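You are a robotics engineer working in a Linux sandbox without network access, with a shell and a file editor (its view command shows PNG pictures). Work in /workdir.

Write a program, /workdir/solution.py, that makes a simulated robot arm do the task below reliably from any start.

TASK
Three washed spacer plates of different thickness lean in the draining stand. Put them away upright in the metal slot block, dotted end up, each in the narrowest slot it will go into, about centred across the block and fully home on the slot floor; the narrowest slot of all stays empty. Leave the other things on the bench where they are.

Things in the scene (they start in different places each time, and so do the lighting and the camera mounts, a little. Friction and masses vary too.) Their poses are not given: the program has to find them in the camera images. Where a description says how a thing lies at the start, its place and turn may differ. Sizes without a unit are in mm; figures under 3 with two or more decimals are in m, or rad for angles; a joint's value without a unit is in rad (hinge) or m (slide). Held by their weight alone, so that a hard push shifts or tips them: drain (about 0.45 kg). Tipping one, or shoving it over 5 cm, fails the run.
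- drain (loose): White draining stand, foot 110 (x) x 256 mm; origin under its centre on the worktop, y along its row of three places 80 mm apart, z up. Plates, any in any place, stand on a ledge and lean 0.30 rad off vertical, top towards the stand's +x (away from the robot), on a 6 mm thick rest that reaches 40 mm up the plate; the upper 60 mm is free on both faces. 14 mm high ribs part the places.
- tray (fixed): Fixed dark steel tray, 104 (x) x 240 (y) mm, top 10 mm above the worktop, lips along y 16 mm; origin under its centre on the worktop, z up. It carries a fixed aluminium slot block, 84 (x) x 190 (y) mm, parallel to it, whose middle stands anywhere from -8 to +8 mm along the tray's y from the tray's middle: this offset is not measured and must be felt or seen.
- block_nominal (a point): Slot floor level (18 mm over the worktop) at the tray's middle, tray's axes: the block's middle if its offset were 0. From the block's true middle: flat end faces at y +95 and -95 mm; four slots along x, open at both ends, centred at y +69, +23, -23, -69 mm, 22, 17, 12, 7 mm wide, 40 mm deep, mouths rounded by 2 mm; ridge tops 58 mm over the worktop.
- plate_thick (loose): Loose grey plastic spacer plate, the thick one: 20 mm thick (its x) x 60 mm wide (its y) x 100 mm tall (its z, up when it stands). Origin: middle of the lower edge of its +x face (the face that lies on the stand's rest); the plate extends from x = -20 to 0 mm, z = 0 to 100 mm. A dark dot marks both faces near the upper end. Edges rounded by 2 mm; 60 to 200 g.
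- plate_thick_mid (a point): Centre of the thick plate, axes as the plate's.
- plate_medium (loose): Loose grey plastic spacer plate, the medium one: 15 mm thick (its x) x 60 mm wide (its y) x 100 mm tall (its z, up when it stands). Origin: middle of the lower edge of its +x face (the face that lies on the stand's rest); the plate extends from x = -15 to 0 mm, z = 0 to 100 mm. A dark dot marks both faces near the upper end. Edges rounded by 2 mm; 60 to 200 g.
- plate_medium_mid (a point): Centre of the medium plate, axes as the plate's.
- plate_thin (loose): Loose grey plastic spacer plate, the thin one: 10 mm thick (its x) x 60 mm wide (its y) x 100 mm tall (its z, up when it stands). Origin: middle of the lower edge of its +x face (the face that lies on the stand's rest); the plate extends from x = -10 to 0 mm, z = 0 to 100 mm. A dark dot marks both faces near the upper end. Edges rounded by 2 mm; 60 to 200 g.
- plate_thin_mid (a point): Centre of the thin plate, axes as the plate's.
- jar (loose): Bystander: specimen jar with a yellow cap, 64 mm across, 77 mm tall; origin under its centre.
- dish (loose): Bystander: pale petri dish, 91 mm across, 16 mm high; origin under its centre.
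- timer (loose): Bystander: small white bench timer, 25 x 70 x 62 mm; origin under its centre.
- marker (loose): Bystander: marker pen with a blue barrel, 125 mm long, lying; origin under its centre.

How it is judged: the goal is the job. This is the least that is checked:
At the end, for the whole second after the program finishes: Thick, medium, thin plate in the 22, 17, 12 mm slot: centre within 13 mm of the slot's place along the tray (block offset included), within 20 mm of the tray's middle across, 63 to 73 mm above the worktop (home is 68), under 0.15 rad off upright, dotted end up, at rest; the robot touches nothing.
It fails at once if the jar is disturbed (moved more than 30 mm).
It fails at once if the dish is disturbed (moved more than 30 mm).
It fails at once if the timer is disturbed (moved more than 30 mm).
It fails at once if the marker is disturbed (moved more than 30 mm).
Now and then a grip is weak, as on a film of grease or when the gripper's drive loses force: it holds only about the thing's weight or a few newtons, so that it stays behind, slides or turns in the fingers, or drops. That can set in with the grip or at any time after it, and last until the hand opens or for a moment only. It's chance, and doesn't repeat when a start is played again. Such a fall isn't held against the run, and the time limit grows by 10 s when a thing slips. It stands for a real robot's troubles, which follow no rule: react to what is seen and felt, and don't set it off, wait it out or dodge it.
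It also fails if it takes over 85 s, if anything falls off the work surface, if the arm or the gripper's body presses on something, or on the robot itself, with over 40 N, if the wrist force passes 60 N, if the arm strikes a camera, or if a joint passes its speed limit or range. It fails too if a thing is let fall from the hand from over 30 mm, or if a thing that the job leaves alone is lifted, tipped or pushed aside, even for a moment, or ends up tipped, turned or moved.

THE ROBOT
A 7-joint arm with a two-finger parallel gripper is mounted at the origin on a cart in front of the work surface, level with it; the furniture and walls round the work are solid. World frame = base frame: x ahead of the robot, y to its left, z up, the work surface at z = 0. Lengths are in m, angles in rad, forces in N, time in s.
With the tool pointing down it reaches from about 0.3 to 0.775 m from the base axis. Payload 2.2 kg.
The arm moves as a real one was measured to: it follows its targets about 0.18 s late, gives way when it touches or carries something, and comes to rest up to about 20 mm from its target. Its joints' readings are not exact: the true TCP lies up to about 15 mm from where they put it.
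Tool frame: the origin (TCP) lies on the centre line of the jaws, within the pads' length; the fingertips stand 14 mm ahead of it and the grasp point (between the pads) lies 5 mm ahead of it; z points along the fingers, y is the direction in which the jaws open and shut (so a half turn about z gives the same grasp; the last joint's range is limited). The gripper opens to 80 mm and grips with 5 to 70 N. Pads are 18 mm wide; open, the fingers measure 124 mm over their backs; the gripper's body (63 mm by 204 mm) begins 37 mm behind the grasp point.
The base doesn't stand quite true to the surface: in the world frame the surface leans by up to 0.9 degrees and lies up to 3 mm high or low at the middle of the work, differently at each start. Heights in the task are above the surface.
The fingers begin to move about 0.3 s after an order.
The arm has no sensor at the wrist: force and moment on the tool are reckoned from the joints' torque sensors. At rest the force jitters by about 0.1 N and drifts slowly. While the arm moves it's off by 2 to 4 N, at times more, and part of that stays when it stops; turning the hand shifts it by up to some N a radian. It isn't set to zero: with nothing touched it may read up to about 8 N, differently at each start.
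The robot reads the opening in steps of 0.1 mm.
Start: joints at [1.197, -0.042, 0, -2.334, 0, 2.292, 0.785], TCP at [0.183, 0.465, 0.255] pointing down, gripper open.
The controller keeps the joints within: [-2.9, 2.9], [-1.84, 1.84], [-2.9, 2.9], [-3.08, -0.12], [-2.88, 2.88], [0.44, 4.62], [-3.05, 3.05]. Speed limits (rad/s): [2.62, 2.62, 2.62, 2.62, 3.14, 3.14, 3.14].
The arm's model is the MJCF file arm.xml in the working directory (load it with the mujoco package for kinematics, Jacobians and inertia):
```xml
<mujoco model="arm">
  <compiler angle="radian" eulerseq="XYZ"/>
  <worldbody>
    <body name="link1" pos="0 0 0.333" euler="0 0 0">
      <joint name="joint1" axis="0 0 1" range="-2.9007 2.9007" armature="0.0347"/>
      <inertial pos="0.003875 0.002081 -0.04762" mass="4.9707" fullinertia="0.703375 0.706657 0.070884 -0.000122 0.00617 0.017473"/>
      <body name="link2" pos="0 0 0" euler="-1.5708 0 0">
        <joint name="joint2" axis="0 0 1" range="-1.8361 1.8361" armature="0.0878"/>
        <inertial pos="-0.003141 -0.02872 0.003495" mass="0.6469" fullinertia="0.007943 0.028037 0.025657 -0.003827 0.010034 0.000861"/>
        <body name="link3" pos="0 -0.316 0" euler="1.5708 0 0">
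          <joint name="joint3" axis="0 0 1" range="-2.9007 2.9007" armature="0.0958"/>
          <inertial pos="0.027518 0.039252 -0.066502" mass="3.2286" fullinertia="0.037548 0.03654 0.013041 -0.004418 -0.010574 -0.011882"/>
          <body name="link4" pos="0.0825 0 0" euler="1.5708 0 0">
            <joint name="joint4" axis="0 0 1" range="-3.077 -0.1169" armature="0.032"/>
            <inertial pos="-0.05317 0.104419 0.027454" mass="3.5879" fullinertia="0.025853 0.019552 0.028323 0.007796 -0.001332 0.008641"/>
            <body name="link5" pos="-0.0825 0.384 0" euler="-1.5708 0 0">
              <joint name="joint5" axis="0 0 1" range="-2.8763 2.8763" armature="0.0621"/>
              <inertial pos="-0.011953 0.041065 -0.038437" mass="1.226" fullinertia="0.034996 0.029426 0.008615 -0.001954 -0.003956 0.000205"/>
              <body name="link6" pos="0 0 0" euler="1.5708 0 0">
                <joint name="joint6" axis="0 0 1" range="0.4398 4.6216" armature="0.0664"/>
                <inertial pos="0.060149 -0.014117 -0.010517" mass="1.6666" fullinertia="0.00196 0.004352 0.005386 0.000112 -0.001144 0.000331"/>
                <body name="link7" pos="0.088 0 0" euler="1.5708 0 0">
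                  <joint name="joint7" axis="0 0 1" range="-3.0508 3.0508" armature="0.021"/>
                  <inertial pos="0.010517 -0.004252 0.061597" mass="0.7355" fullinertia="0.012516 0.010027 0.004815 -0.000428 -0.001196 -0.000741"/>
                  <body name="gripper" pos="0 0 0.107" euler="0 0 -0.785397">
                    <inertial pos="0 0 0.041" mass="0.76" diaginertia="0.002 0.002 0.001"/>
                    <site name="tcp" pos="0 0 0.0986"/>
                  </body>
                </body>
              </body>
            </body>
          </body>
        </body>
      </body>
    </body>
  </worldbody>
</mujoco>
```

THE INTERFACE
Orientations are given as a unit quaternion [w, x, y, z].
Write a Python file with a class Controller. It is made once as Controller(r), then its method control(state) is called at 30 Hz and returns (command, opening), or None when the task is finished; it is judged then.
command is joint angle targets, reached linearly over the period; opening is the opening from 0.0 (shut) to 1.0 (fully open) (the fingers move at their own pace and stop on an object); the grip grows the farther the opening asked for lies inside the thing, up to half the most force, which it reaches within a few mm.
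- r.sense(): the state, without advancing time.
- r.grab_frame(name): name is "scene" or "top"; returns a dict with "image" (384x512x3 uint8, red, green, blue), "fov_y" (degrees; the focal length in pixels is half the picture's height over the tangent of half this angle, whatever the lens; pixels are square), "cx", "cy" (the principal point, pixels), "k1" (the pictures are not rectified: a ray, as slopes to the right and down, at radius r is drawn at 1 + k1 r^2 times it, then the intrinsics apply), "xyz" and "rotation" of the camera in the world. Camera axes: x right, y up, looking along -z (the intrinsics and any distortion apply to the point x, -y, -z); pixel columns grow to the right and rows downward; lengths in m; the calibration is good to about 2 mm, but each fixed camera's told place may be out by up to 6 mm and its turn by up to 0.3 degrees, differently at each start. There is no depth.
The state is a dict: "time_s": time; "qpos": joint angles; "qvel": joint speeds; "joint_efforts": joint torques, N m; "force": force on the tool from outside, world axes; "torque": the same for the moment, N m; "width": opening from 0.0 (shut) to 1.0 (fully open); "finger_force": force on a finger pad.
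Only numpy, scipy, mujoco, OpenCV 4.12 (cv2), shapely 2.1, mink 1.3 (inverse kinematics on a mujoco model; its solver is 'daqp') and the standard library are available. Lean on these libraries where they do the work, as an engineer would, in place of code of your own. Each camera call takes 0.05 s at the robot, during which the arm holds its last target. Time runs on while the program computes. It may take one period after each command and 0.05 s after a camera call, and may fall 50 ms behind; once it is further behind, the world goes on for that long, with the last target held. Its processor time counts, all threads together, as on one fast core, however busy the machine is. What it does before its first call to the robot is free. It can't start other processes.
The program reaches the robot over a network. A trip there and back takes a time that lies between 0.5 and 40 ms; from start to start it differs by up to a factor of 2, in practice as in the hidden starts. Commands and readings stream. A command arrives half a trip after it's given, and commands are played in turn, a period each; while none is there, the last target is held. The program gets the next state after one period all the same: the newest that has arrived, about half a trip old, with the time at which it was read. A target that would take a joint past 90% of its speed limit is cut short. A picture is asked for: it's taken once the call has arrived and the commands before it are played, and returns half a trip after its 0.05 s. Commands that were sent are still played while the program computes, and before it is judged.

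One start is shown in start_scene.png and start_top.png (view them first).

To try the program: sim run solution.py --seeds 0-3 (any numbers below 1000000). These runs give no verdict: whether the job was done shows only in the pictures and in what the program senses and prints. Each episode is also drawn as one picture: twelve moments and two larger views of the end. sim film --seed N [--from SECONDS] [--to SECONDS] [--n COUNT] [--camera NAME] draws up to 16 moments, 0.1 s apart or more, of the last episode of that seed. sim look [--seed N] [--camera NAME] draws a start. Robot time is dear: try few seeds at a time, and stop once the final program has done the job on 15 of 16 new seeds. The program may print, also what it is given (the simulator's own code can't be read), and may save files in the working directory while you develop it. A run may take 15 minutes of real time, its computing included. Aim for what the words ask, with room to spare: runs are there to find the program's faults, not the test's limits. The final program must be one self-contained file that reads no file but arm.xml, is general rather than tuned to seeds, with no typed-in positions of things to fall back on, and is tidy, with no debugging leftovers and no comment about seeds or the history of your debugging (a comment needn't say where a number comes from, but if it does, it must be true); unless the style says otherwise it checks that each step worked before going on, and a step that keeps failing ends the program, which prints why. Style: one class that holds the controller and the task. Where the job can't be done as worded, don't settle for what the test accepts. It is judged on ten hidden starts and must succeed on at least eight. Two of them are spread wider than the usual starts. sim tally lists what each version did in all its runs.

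View /workdir/start_scene.png

View /workdir/start_top.png

```bash
cd /workdir; ls -la; sim --help; sim run --help; sim look --help; sim film --help; nproc; python -c "import sys;print(sys.version)"; pip list 2>/dev/null
```

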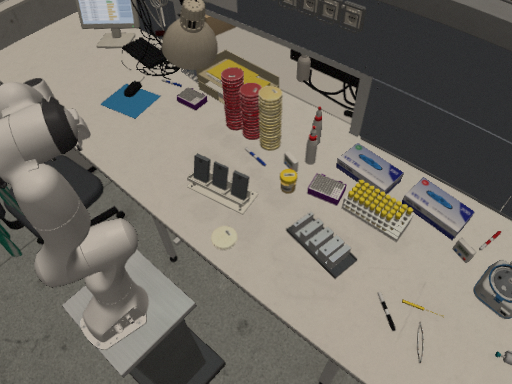

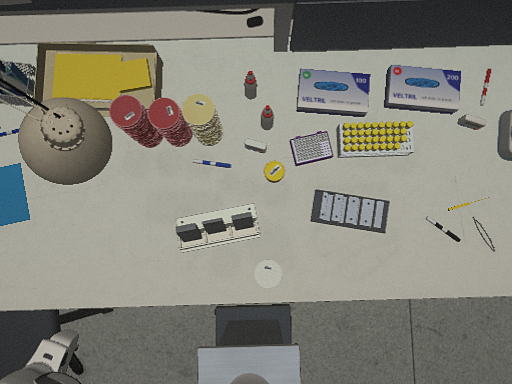

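```text
total 656
drwxr-xr-x  3 agent agent   4096 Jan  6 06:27 .
drwxr-xr-x 23 root  root    4096 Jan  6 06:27 ..
-rw-r--r--  1 agent agent   2541 Jan  1  1970 arm.xml
drwxr-xr-x  2 agent agent   4096 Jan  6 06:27 pics
-rw-r--r--  1 agent agent 309678 Jan  1  1970 start_scene.png
-rw-r--r--  1 agent agent 342637 Jan  1  1970 start_top.png
usage: sim [-h] {run,look,film,tally} ...

positional arguments:
  {run,look,film,tally}

options:
  -h, --help            show this help message and exit
usage: sim run [-h] [--seeds SEEDS] [--film] program

positional arguments:
  program

options:
  -h, --help     show this help message and exit
  --seeds SEEDS
  --film
usage: sim look [-h] [--seed SEED] [--camera CAMERA]

options:
  -h, --help       show this help message and exit
  --seed SEED
  --camera CAMERA
usage: sim film [-h] [--seed SEED] [--from START] [--to STOP] [--n N]
                [--camera CAMERA]

options:
  -h, --help       show this help message and exit
  --seed SEED
  --from START
  --to STOP
  --n N
  --camera CAMERA
4
3.13.15 (main, Aug  5 2026, 12:25:43) [GCC 15.3.0]
```

```bash
cd /workdir; mkdir -p data; cat > grab.py <<'E'
import pickle, numpy as np, time, os
class Controller:
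    def __init__(s, r):
        s.r=r
    def control(s, st):
        d={'st':st}
        for n in ('scene','top'):
            d[n]=[s.r.grab_frame(n) for _ in range(2)]
            print(n,{k:(np.round(v,3).tolist()) for k,v in d[n][0].items() if k!='image'})
        print(st)
        n=len(os.listdir('data'))
        pickle.dump(d,open(f'data/f_{time.time_ns()}_{int(abs(d["top"][0]["xyz"][0])*1e6)}.pkl','wb'))
        return None
E
time sim run grab.py --seeds 0-3; ls data pics; sim look --seed 4; sim tally
```

```text
seed 0: ran (1.56 s)
  peaks (forces smoothed over 0.04 s; joint_speed as a share of its limit): {'wrist_N': 0.04, 'joint_speed': 0.0}
  printed:
    scene {'fov_y': 53.037, 'cx': 261.077, 'cy': 186.294, 'k1': -0.131, 'xyz': [-0.067, -0.665, 1.101], 'rotation': [0.85, 0.326, -0.132, -0.391]}
    top {'fov_y': 47.216, 'cx': 258.118, 'cy': 197.507, 'k1': 0.01, 'xyz': [0.482, -0.031, 1.388], 'rotation': [0.707, 0.038, -0.033, -0.705]}
    {'time_s': 0.0, 'qpos': array([ 1.19689107e+00, -3.71784285e-02,  1.17065622e-04, -2.33462280e+00,
           -2.03274622e-07,  2.29250043e+00,  7.85416749e-01]), 'qvel': array([-8.91631832e-04, -7.08734133e-05, -6.23054321e-04, -1.56858945e-04,
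            5.44077573e-04,  1.62471630e-03,  1.91458894e-04]), 'joint_efforts': array([  0.38721003, -28.74644307,   0.3728212 ,  21.22452981,
             0.6030637 ,   2.07726525,  -0.06917817]), 'force': array([ 1.45173805,  1.53595637, -2.49271508]), 'torque': array([ 0.19776051, -0.35556744, -0.10470392]), 'finger_force': 0.0, 'width': 0.9994285714285713}
seed 1: ran (1.57 s)
  peaks (forces smoothed over 0.04 s; joint_speed as a share of its limit): {'wrist_N': 0.06, 'joint_speed': 0.0}
  printed:
    scene {'fov_y': 53.037, 'cx': 261.077, 'cy': 186.294, 'k1': -0.131, 'xyz': [-0.038, -0.636, 1.115], 'rotation': [0.855, 0.321, -0.137, -0.383]}
    top {'fov_y': 47.216, 'cx': 258.118, 'cy': 197.507, 'k1': 0.01, 'xyz': [0.499, -0.029, 1.382], 'rotation': [-0.7, -0.02, 0.025, 0.713]}
    {'time_s': 0.0, 'qpos': array([ 1.19690199e+00, -3.71656509e-02,  1.02005574e-04, -2.33462875e+00,
            3.13317635e-06,  2.29253613e+00,  7.85395439e-01]), 'qvel': array([-0.00076396, -0.00010157,  0.00095346,  0.00030658,  0.00023267,
            0.00093449,  0.00056093]), 'joint_efforts': array([  0.14592909, -27.87647365,   0.14679472,  22.30399446,
             0.43983566,   2.83270569,  -0.07543759]), 'force': array([-0.11779799, -2.35855948, -0.66690906]), 'torque': array([-0.10851838,  0.03133216, -0.10776446]), 'finger_force': 0.0, 'width': 0.9994285714285713}
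seed 2: ran (1.57 s)
  peaks (forces smoothed over 0.04 s; joint_speed as a share of its limit): {'wrist_N': 0.03, 'joint_speed': 0.0}
  printed:
    scene {'fov_y': 53.037, 'cx': 261.077, 'cy': 186.294, 'k1': -0.131, 'xyz': [-0.075, -0.667, 1.104], 'rotation': [0.855, 0.324, -0.141, -0.379]}
    top {'fov_y': 47.216, 'cx': 258.118, 'cy': 197.507, 'k1': 0.01, 'xyz': [0.464, -0.052, 1.408], 'rotation': [-0.695, -0.04, 0.03, 0.717]}
    {'time_s': 0.0, 'qpos': array([ 1.19691625e+00, -3.71692083e-02,  1.09016256e-04, -2.33462502e+00,
           -8.48251453e-06,  2.29253555e+00,  7.85402784e-01]), 'qvel': array([ 5.47548555e-04,  1.35203747e-04,  4.56871850e-04, -9.95318364e-04,
            3.19067269e-04,  8.58802672e-05,  1.84120928e-05]), 'joint_efforts': array([-6.50715223e-02, -2.90085317e+01, -8.69676326e-02,  2.20857903e+01,
            3.19476606e-01,  2.59006079e+00, -6.15721191e-03]), 'force': array([-0.11975645, -0.16349469, -2.37717459]), 'torque': array([ 0.08519171,  0.16403093, -0.01693791]), 'finger_force': 0.0, 'width': 0.9994285714285713}
seed 3: ran (1.56 s)
  peaks (forces smoothed over 0.04 s; joint_speed as a share of its limit): {'wrist_N': 0.03, 'joint_speed': 0.0}
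  printed:
    scene {'fov_y': 53.037, 'cx': 261.077, 'cy': 186.294, 'k1': -0.131, 'xyz': [-0.079, -0.649, 1.102], 'rotation': [0.862, 0.325, -0.15, -0.358]}
    top {'fov_y': 47.216, 'cx': 258.118, 'cy': 197.507, 'k1': 0.01, 'xyz': [0.462, -0.044, 1.4], 'rotation': [-0.702, -0.037, 0.032, 0.711]}
    {'time_s': 0.0, 'qpos': array([ 1.19690606e+00, -3.71694264e-02,  9.82850223e-05, -2.33462473e+00,
            1.71634670e-05,  2.29252186e+00,  7.85406140e-01]), 'qvel': array([ 0.0001074 ,  0.00087453, -0.00014842, -0.00029794,  0.00031143,
           -0.00046137, -0.00024932]), 'joint_efforts': array([ 7.15924836e-01, -2.70881616e+01,  6.80654180e-01,  2.00972472e+01,
            5.04627193e-01,  2.08119690e+00,  1.76595175e-02]), 'force': array([0.99686945, 0.58907438, 1.25151696]), 'torque': array([ 0.07870785, -0.09284577, -0.02429479]), 'finger_force': 0.0, 'width': 0.9994285714285713}
4 run
data:
f_1799216850431517243_498648.pkl
f_1799216850436131990_464046.pkl
f_1799216850498307753_462134.pkl
f_1799216850502911340_482077.pkl

pics:
picture: /workdir/pics/look_1.png
version 1, grab.py: 4 runs, on seeds 0-3; peak wrist force 0 N, highest fall 0 mm, largest shift of a thing to be left alone 0 mm
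The program as it stands hasn't run.

real	0m4.644s
user	0m0.023s
sys	0m0.000s
```

```bash
cd /workdir; cat > show.py <<'E'
import pickle,glob,cv2,numpy as np,sys
from scipy.spatial.transform import Rotation as R
def proj(f,P):
    q=f['rotation'];Rm=R.from_quat([q[1],q[2],q[3],q[0]]).as_matrix()
    c=(np.asarray(P)-f['xyz'])@Rm
    x=c[...,0]/-c[...,2];y=-c[...,1]/-c[...,2];k=1+f['k1']*(x*x+y*y);F=192/np.tan(np.radians(f['fov_y'])/2)
    return np.stack([f['cx']+F*k*x,f['cy']+F*k*y],-1)
if __name__=='__main__':
  fs=sorted(glob.glob('data/f_*.pkl'))
  for i,fn in enumerate(fs):
    d=pickle.load(open(fn,'rb'))
    a=d['top'][0]['image'][150:300,140:420];b=d['scene'][0]['image'][140:290,140:420]
    im=np.vstack([a,b]);im=cv2.resize(im,None,fx=5,fy=5,interpolation=cv2.INTER_CUBIC)
    cv2.imwrite(f'z{i}.png',im[...,::-1])
    print(np.std(d['top'][0]['image'].astype(float)-d['top'][1]['image'])/1.414)
E
python show.py
```

View /workdir/z0.png

View /workdir/z1.png

View /workdir/z2.png

View /workdir/pics/look_1.png

```text
2.615220923642627
2.666364609732386
2.6121122396293006
2.5924436300198717
```

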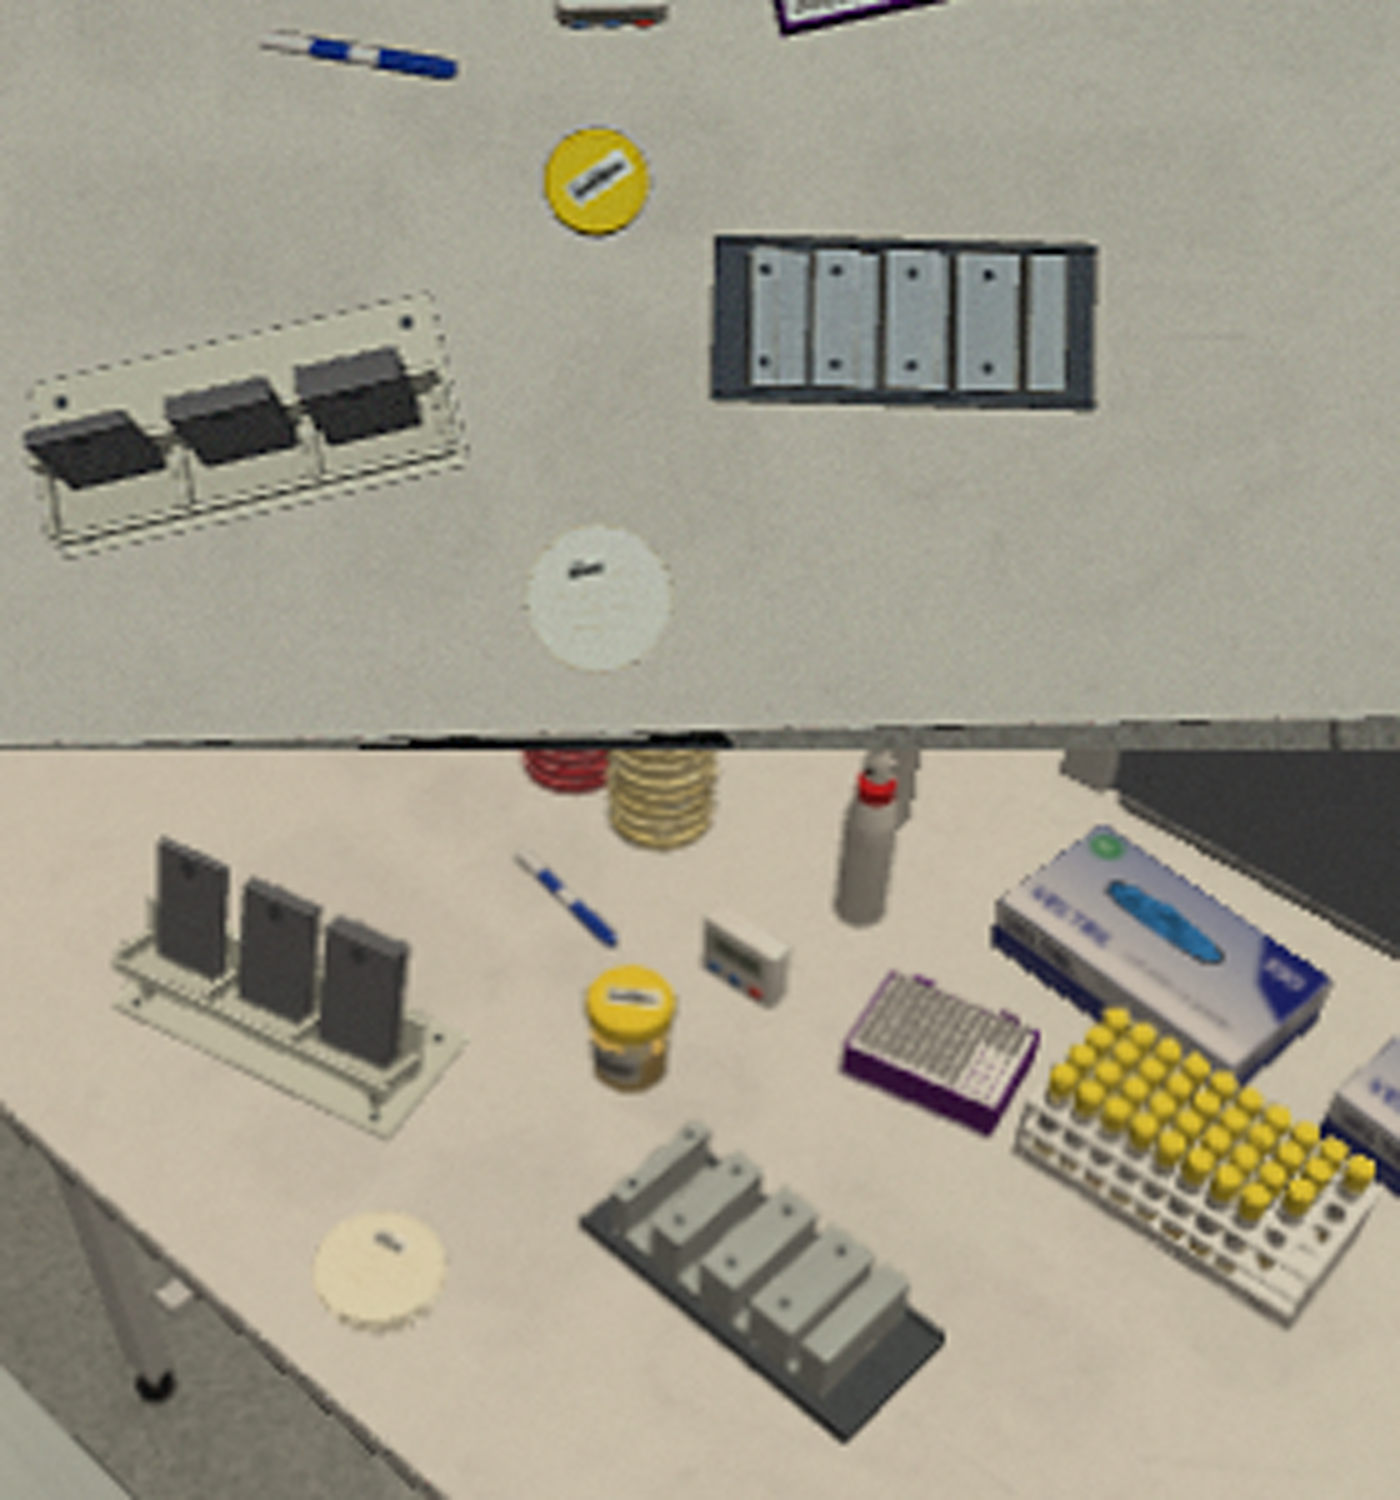

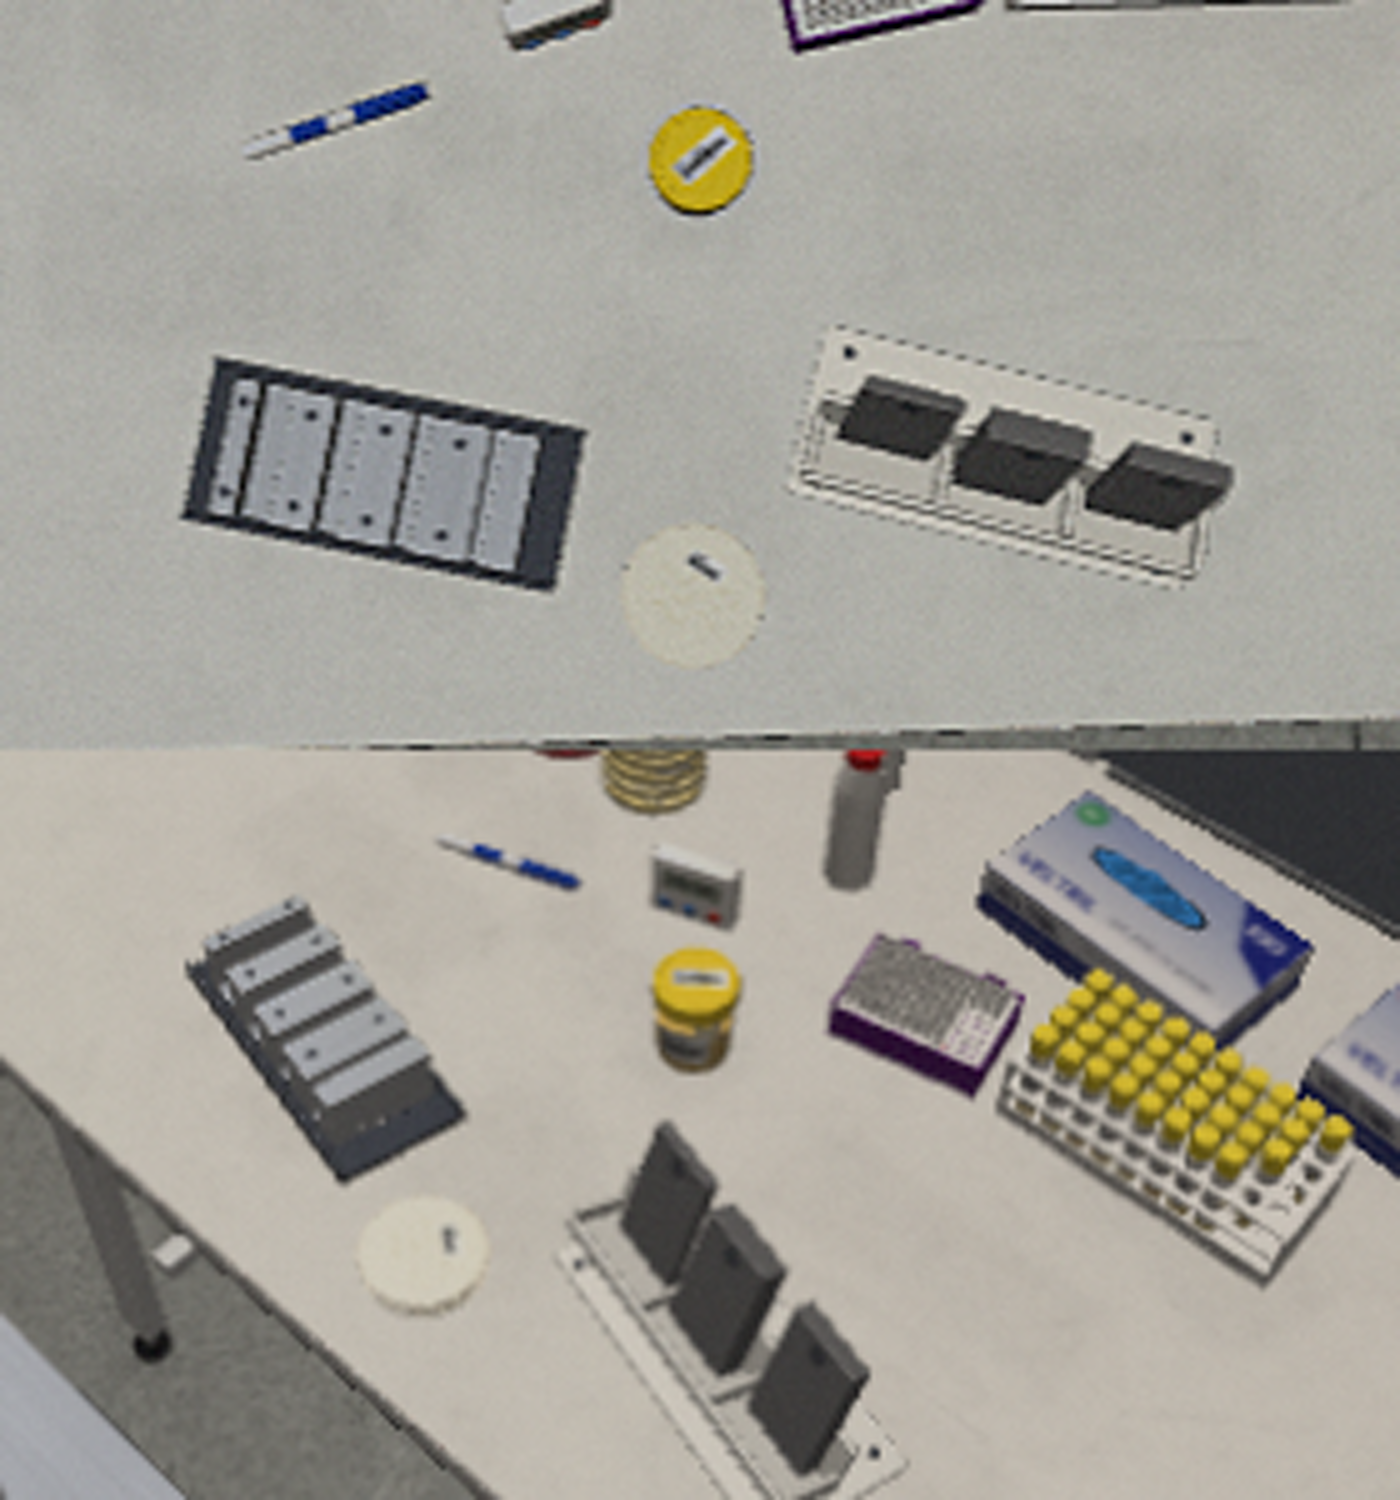

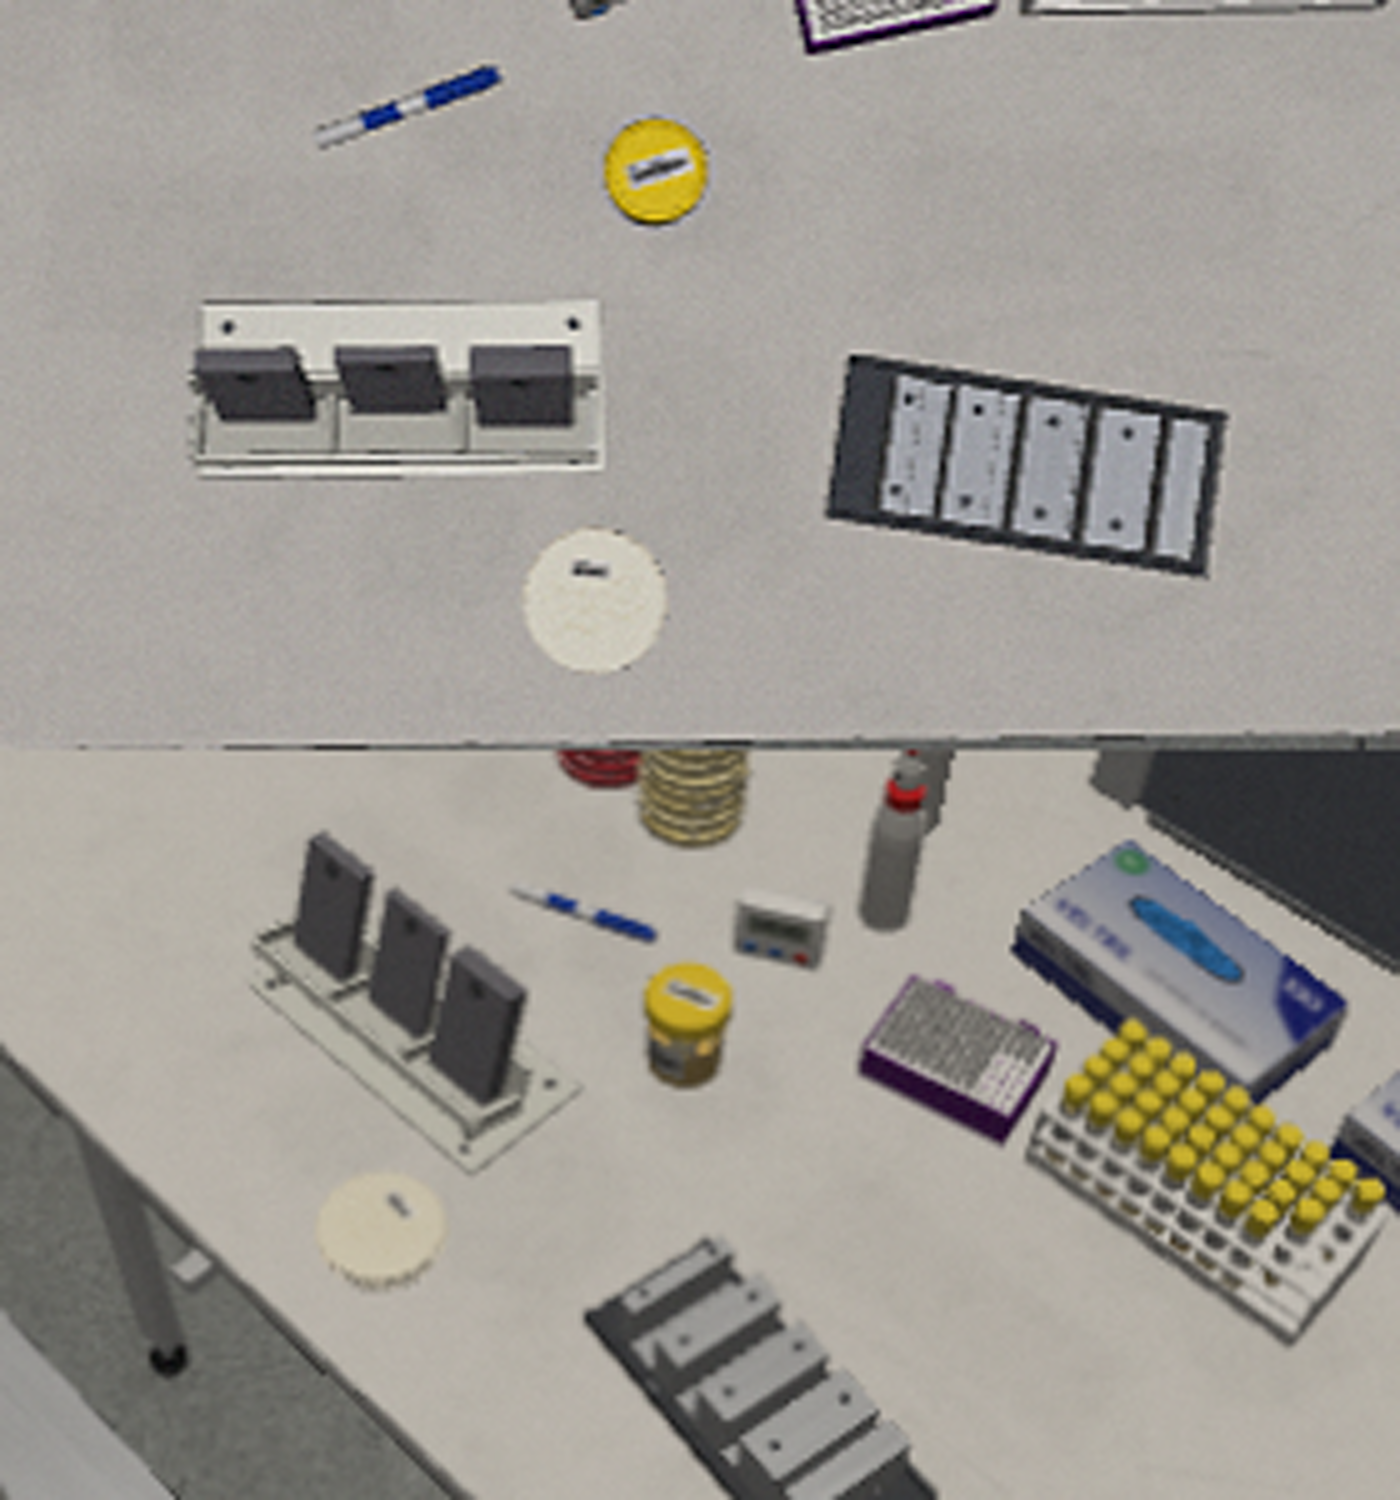

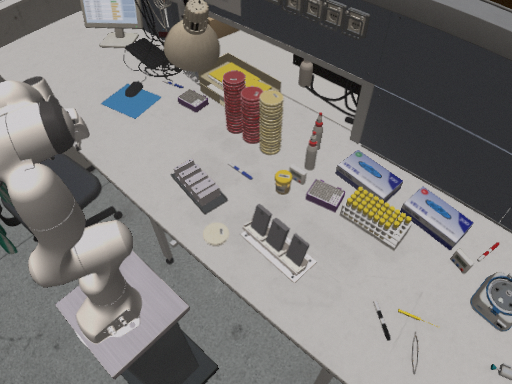

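```bash
cd /workdir; cat > vis.py <<'E'
import numpy as np, cv2, itertools
from scipy.spatial.transform import Rotation
cv2.setNumThreads(1)
def rot(axis,a): return Rotation.from_euler(axis,a).as_matrix()
CORNERS=np.array(list(itertools.product((-1,1),repeat=3)),float)
FACES=[(0,-1,[0,1,3,2]),(0,1,[4,5,7,6]),(1,-1,[0,1,5,4]),(1,1,[2,3,7,6]),(2,-1,[0,2,6,4]),(2,1,[1,3,7,5])]
class View:
    def __init__(s,f,img=None):
        s.R=Rotation.from_quat(np.roll(f['rotation'],-1)).as_matrix()*[1,-1,-1]
        s.p=np.array(f['xyz']);s.F=192/np.tan(np.radians(f['fov_y'])/2);s.c=np.array([f['cx'],f['cy']]);s.k=f['k1']
        s.rgb=f['image'] if img is None else img
        s.g=cv2.cvtColor(s.rgb.astype(np.float32),cv2.COLOR_RGB2GRAY)
    def proj(s,P):
        c=(P-s.p)@s.R;m=c[...,:2]/c[...,2:]
        return s.c+s.F*m*(1+s.k*(m*m).sum(-1,keepdims=True))
SS=4
def render(v,boxes,roi,shift):
    x0,y0,w,h=roi
    lab=np.zeros((h*SS,w*SS),np.uint8)
    for layer,mat,c,R,half in sorted(boxes,key=lambda b:(b[0],-np.linalg.norm(b[2]-v.p))):
        uv=v.proj(c+(CORNERS*half)@R.T)+shift
        pts=np.round(((uv-[x0,y0]+.5)*SS-.5)*16).astype(np.int32)
        eye=(v.p-c)@R
        for ax,sg,idx in FACES:
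            if eye[ax]*sg>half[ax]: cv2.fillConvexPoly(lab,pts[idx],1+3*mat+ax,8,4)
    return lab
def shade(lab,lut):
    im=cv2.LUT(lab,lut)
    return cv2.GaussianBlur(cv2.resize(im,(lab.shape[1]//SS,lab.shape[0]//SS),interpolation=cv2.INTER_AREA),(0,0),0.55)
def fit(views,model,p0,step,sigma,iters=8,margin=6,out=None):
    """model(p,i)->boxes,shift"""
    p=np.array(p0,float);p0=p.copy();step=np.array(step);sigma=np.array(sigma)
    for it in range(iters):
        H=np.diag((step/sigma)**2);g=(p0-p)*step/sigma**2;cost=[]
        for i,v in enumerate(views):
            boxes,sh=model(p,i)
            uv=v.proj(np.concatenate([c+(CORNERS*hf)@R.T for _,_,c,R,hf in boxes]))+sh
            lo=np.clip(uv.min(0)-margin,0,[500,370]).astype(int);hi=np.clip(uv.max(0)+margin,lo+4,[512,384]).astype(int)
            roi=(*lo,*(hi-lo));img=v.g[lo[1]:hi[1],lo[0]:hi[0]]
            lab=render(v,boxes,roi,sh)
            mask=cv2.dilate((lab[SS//2::SS,SS//2::SS]>0).astype(np.uint8),np.ones((2*margin-3,)*2,np.uint8))>0
            ks=np.flatnonzero(np.bincount(lab[::2,::2].ravel()))
            A=np.stack([shade(lab,(np.arange(256)==k).astype(np.float32))[mask] for k in ks],1)
            y=img[mask];w=np.ones(len(y))
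            for _ in range(3):
                col=np.linalg.solve((A.T*w)@A+.5*np.eye(len(ks)),(A.T*w)@y+.5*y.mean());r=y-A@col;w=1/(1+(r/25)**2)
            lut=np.zeros(256,np.float32);lut[ks]=col
            J=[]
            for k in range(len(p)):
                d=np.zeros(len(p));d[k]=step[k]
                a,b=[shade(render(v,bx,roi,s_),lut)[mask] for bx,s_ in (model(p+d,i),model(p-d,i))]
                J.append((a-b)/2)
            J=np.array(J)
            H+=(J*w)@J.T/30**2;g+=(J*w)@r/30**2;cost.append(1-np.mean(r**2)/np.var(y))
            if out is not None and it==iters-1: out.append((img,shade(lab,lut)))
        p+=np.linalg.solve(H,g)*step
    return p,cost
SLOTS=[(.069,.022),(.023,.017),(-.023,.012),(-.069,.007)]
def block_boxes(x,y,yaw,off):
    R=rot('z',yaw);o=np.array([x,y,0])
    def b(layer,mat,c,h): return (layer,mat,o+R@np.array(c),R,np.array(h))
    B=[b(0,0,(0,off,.005),(.052,.12,.005)),b(2,1,(0,0,.014),(.042,.095,.004))]
    B+=[b(1 if s>0 else 4,0,(s*.049,off,.013),(.003,.12,.003)) for s in (-1,1)]
    e=[.095]+[c+s*w/2 for c,w in SLOTS for s in (1,-1)]+[-.095]
    for a,c in zip(e[::2],e[1::2]): B.append(b(3,1,(0,(a+c)/2,.038),(.042,(a-c)/2,.02)))
    return B
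def plate_boxes(x,y,z,yaw,th,dy=(0,0,0),lean=.3):
    Rz=rot('z',yaw);R=Rz@rot('y',lean);o=np.array([x,y,z])
    return [(0,0,o+Rz[:,1]*(.08*(i-1)+dy[i])+R@[-th[i]/2,0,.05],R,np.array([th[i]/2,.03,.05])) for i in range(3)]
def plan(v,z,res=.004):
    xs=np.arange(.2,.85,res);ys=np.arange(-.55,.55,res)
    P=np.stack([*np.meshgrid(xs,ys,indexing='ij'),np.full((len(xs),len(ys)),z)],-1)
    uv=v.proj(P).astype(np.float32)
    return cv2.remap(cv2.GaussianBlur(v.g,(0,0),.8),uv[...,0],uv[...,1],cv2.INTER_LINEAR,borderMode=cv2.BORDER_REPLICATE),P
def search(v,z,pat,res=.004):
    im,P=plan(v,z);n=40
    X,Y=np.meshgrid(*[np.arange(-n,n+1)*res]*2,indexing='ij');best=[]
    for yaw in np.arange(-.8,.81,.08):
        x=np.cos(yaw)*X+np.sin(yaw)*Y;y=-np.sin(yaw)*X+np.cos(yaw)*Y
        t,m=pat(x,y)
        sc=np.nan_to_num(cv2.matchTemplate(im,t.astype(np.float32),cv2.TM_CCOEFF_NORMED,mask=m.astype(np.float32)),posinf=0)
        i,j=np.unravel_index(sc.argmax(),sc.shape);best.append((sc[i,j],*P[i+n,j+n,:2],yaw))
    return max(best)
def tray_pat(x,y):
    return ~((abs(x)<.052)&(abs(y)<.12))+.7*((abs(x)<.04)&(abs(y)<.095)),(abs(x)<.07)&(abs(y)<.14)
def plates_pat(x,y):
    return ~((abs(x)<.021)&(abs(y)<.11)&(abs((y+.04)%.08-.04)<.032)),(abs(x)<.05)&(abs(y)<.14)
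if __name__=='__main__':
    import glob,pickle,time
    np.set_printoptions(precision=4,suppress=True,linewidth=160)
    rows=[]
    for fn in sorted(glob.glob('data/f_*.pkl')):
        d=pickle.load(open(fn,'rb'));V=[View(d[n][0]) for n in('top','scene')]
        t=time.time();a=search(V[0],.02,tray_pat);b=search(V[0],.09,plates_pat);print(np.array(a),np.array(b),time.time()-t)
        o=[]
        p,c=fit(V,lambda p,i:(block_boxes(*p[:4]),p[4:6]*i),[*a[1:],0,0,0],[.002,.002,.02,.002,.7,.7],[.05,.05,.5,.01,5,5],12,out=o);print(' block',p,c,time.time()-t)
        q,c=fit(V,lambda q,i:(plate_boxes(*q[:4],q[4:7],q[7:10],q[10]),p[4:6]*i+i*q[11]*np.array([1,0])),[b[1]-.008,b[2],.04,b[3],.015,.015,.015,0,0,0,.3,0],[.002,.002,.002,.02,.002,.002,.002,.002,.002,.002,.02,.5],[.05,.05,.05,.5,.01,.01,.01,.005,.005,.005,.1,1],12,out=o);print(' plates',q,c,time.time()-t)
        can=np.zeros((200,500),np.float32)
        for k,(x,y) in enumerate(o):
            can[:x.shape[0],k*125:k*125+x.shape[1]]=x;can[100:100+x.shape[0],k*125:k*125+x.shape[1]]=y
        rows.append(can)
    cv2.imwrite('o.png',cv2.resize(np.vstack(rows),None,fx=2.5,fy=2.5,interpolation=cv2.INTER_CUBIC))
E
OMP_NUM_THREADS=1 python vis.py
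```

View /workdir/o.png

```text
[ 0.817  0.532 -0.23  -0.   ] [0.8427 0.476  0.174  0.16  ] 0.22329473495483398
 block [ 0.5305 -0.229  -0.0458 -0.0031  2.9589 -0.5236] [np.float64(0.8649559264344066), np.float64(0.9553883400639946)] 0.3666880130767822
 plates [ 0.4674  0.1759  0.0294  0.2097  0.0179  0.0131  0.008   0.0016 -0.0023 -0.0002  0.3084 -0.6079] [np.float64(0.8859077722637724), np.float64(0.8637922571168402)] 0.48033833503723145
[ 0.8378  0.46    0.102  -0.24  ] [ 0.8161  0.46   -0.29   -0.32  ] 0.20845365524291992
 block [ 0.4594  0.1042 -0.2249 -0.0012 -2.2286  0.3335] [np.float64(0.8955214372688591), np.float64(0.9550504364991373)] 0.34648704528808594
 plates [ 0.4508 -0.2907  0.0265 -0.2814  0.013   0.018   0.0083  0.002   0.0056  0.0006  0.2884 -0.6085] [np.float64(0.8940024384869804), np.float64(0.9036670438735113)] 0.47090768814086914
[ 0.7312  0.452  -0.306  -0.16  ] [ 0.8164  0.504   0.086  -0.    ] 0.2089853286743164
 block [ 0.453  -0.3074 -0.1706  0.0023 -0.9111 -0.0838] [np.float64(0.8717497190351235), np.float64(0.9411037857646668)] 0.3535118103027344
 plates [ 0.4979  0.0874  0.0301 -0.0049  0.0172  0.0076  0.0127  0.001  -0.0005 -0.0001  0.2859  0.1456] [np.float64(0.8376176222851864), np.float64(0.8473334813488405)] 0.4639627933502197
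[0.6386 0.472  0.206  0.08  ] [ 0.7865  0.548  -0.326  -0.24  ] 0.2035670280456543
 block [ 0.4709  0.2128  0.1094 -0.0057 -1.1354 -0.5388] [np.float64(0.8767873293546052), np.float64(0.9462760405103646)] 0.33472108840942383
 plates [ 0.5411 -0.3326  0.0233 -0.2289  0.0083  0.0183  0.0132 -0.0011  0.0071  0.0051  0.2985 -0.069 ] [np.float64(0.9003574521908524), np.float64(0.9090106748721458)] 0.45608091354370117
[ WARN:0@2.058] global loadsave.cpp:1063 imwrite_ Unsupported depth image for selected encoder is fallbacked to CV_8U.
```

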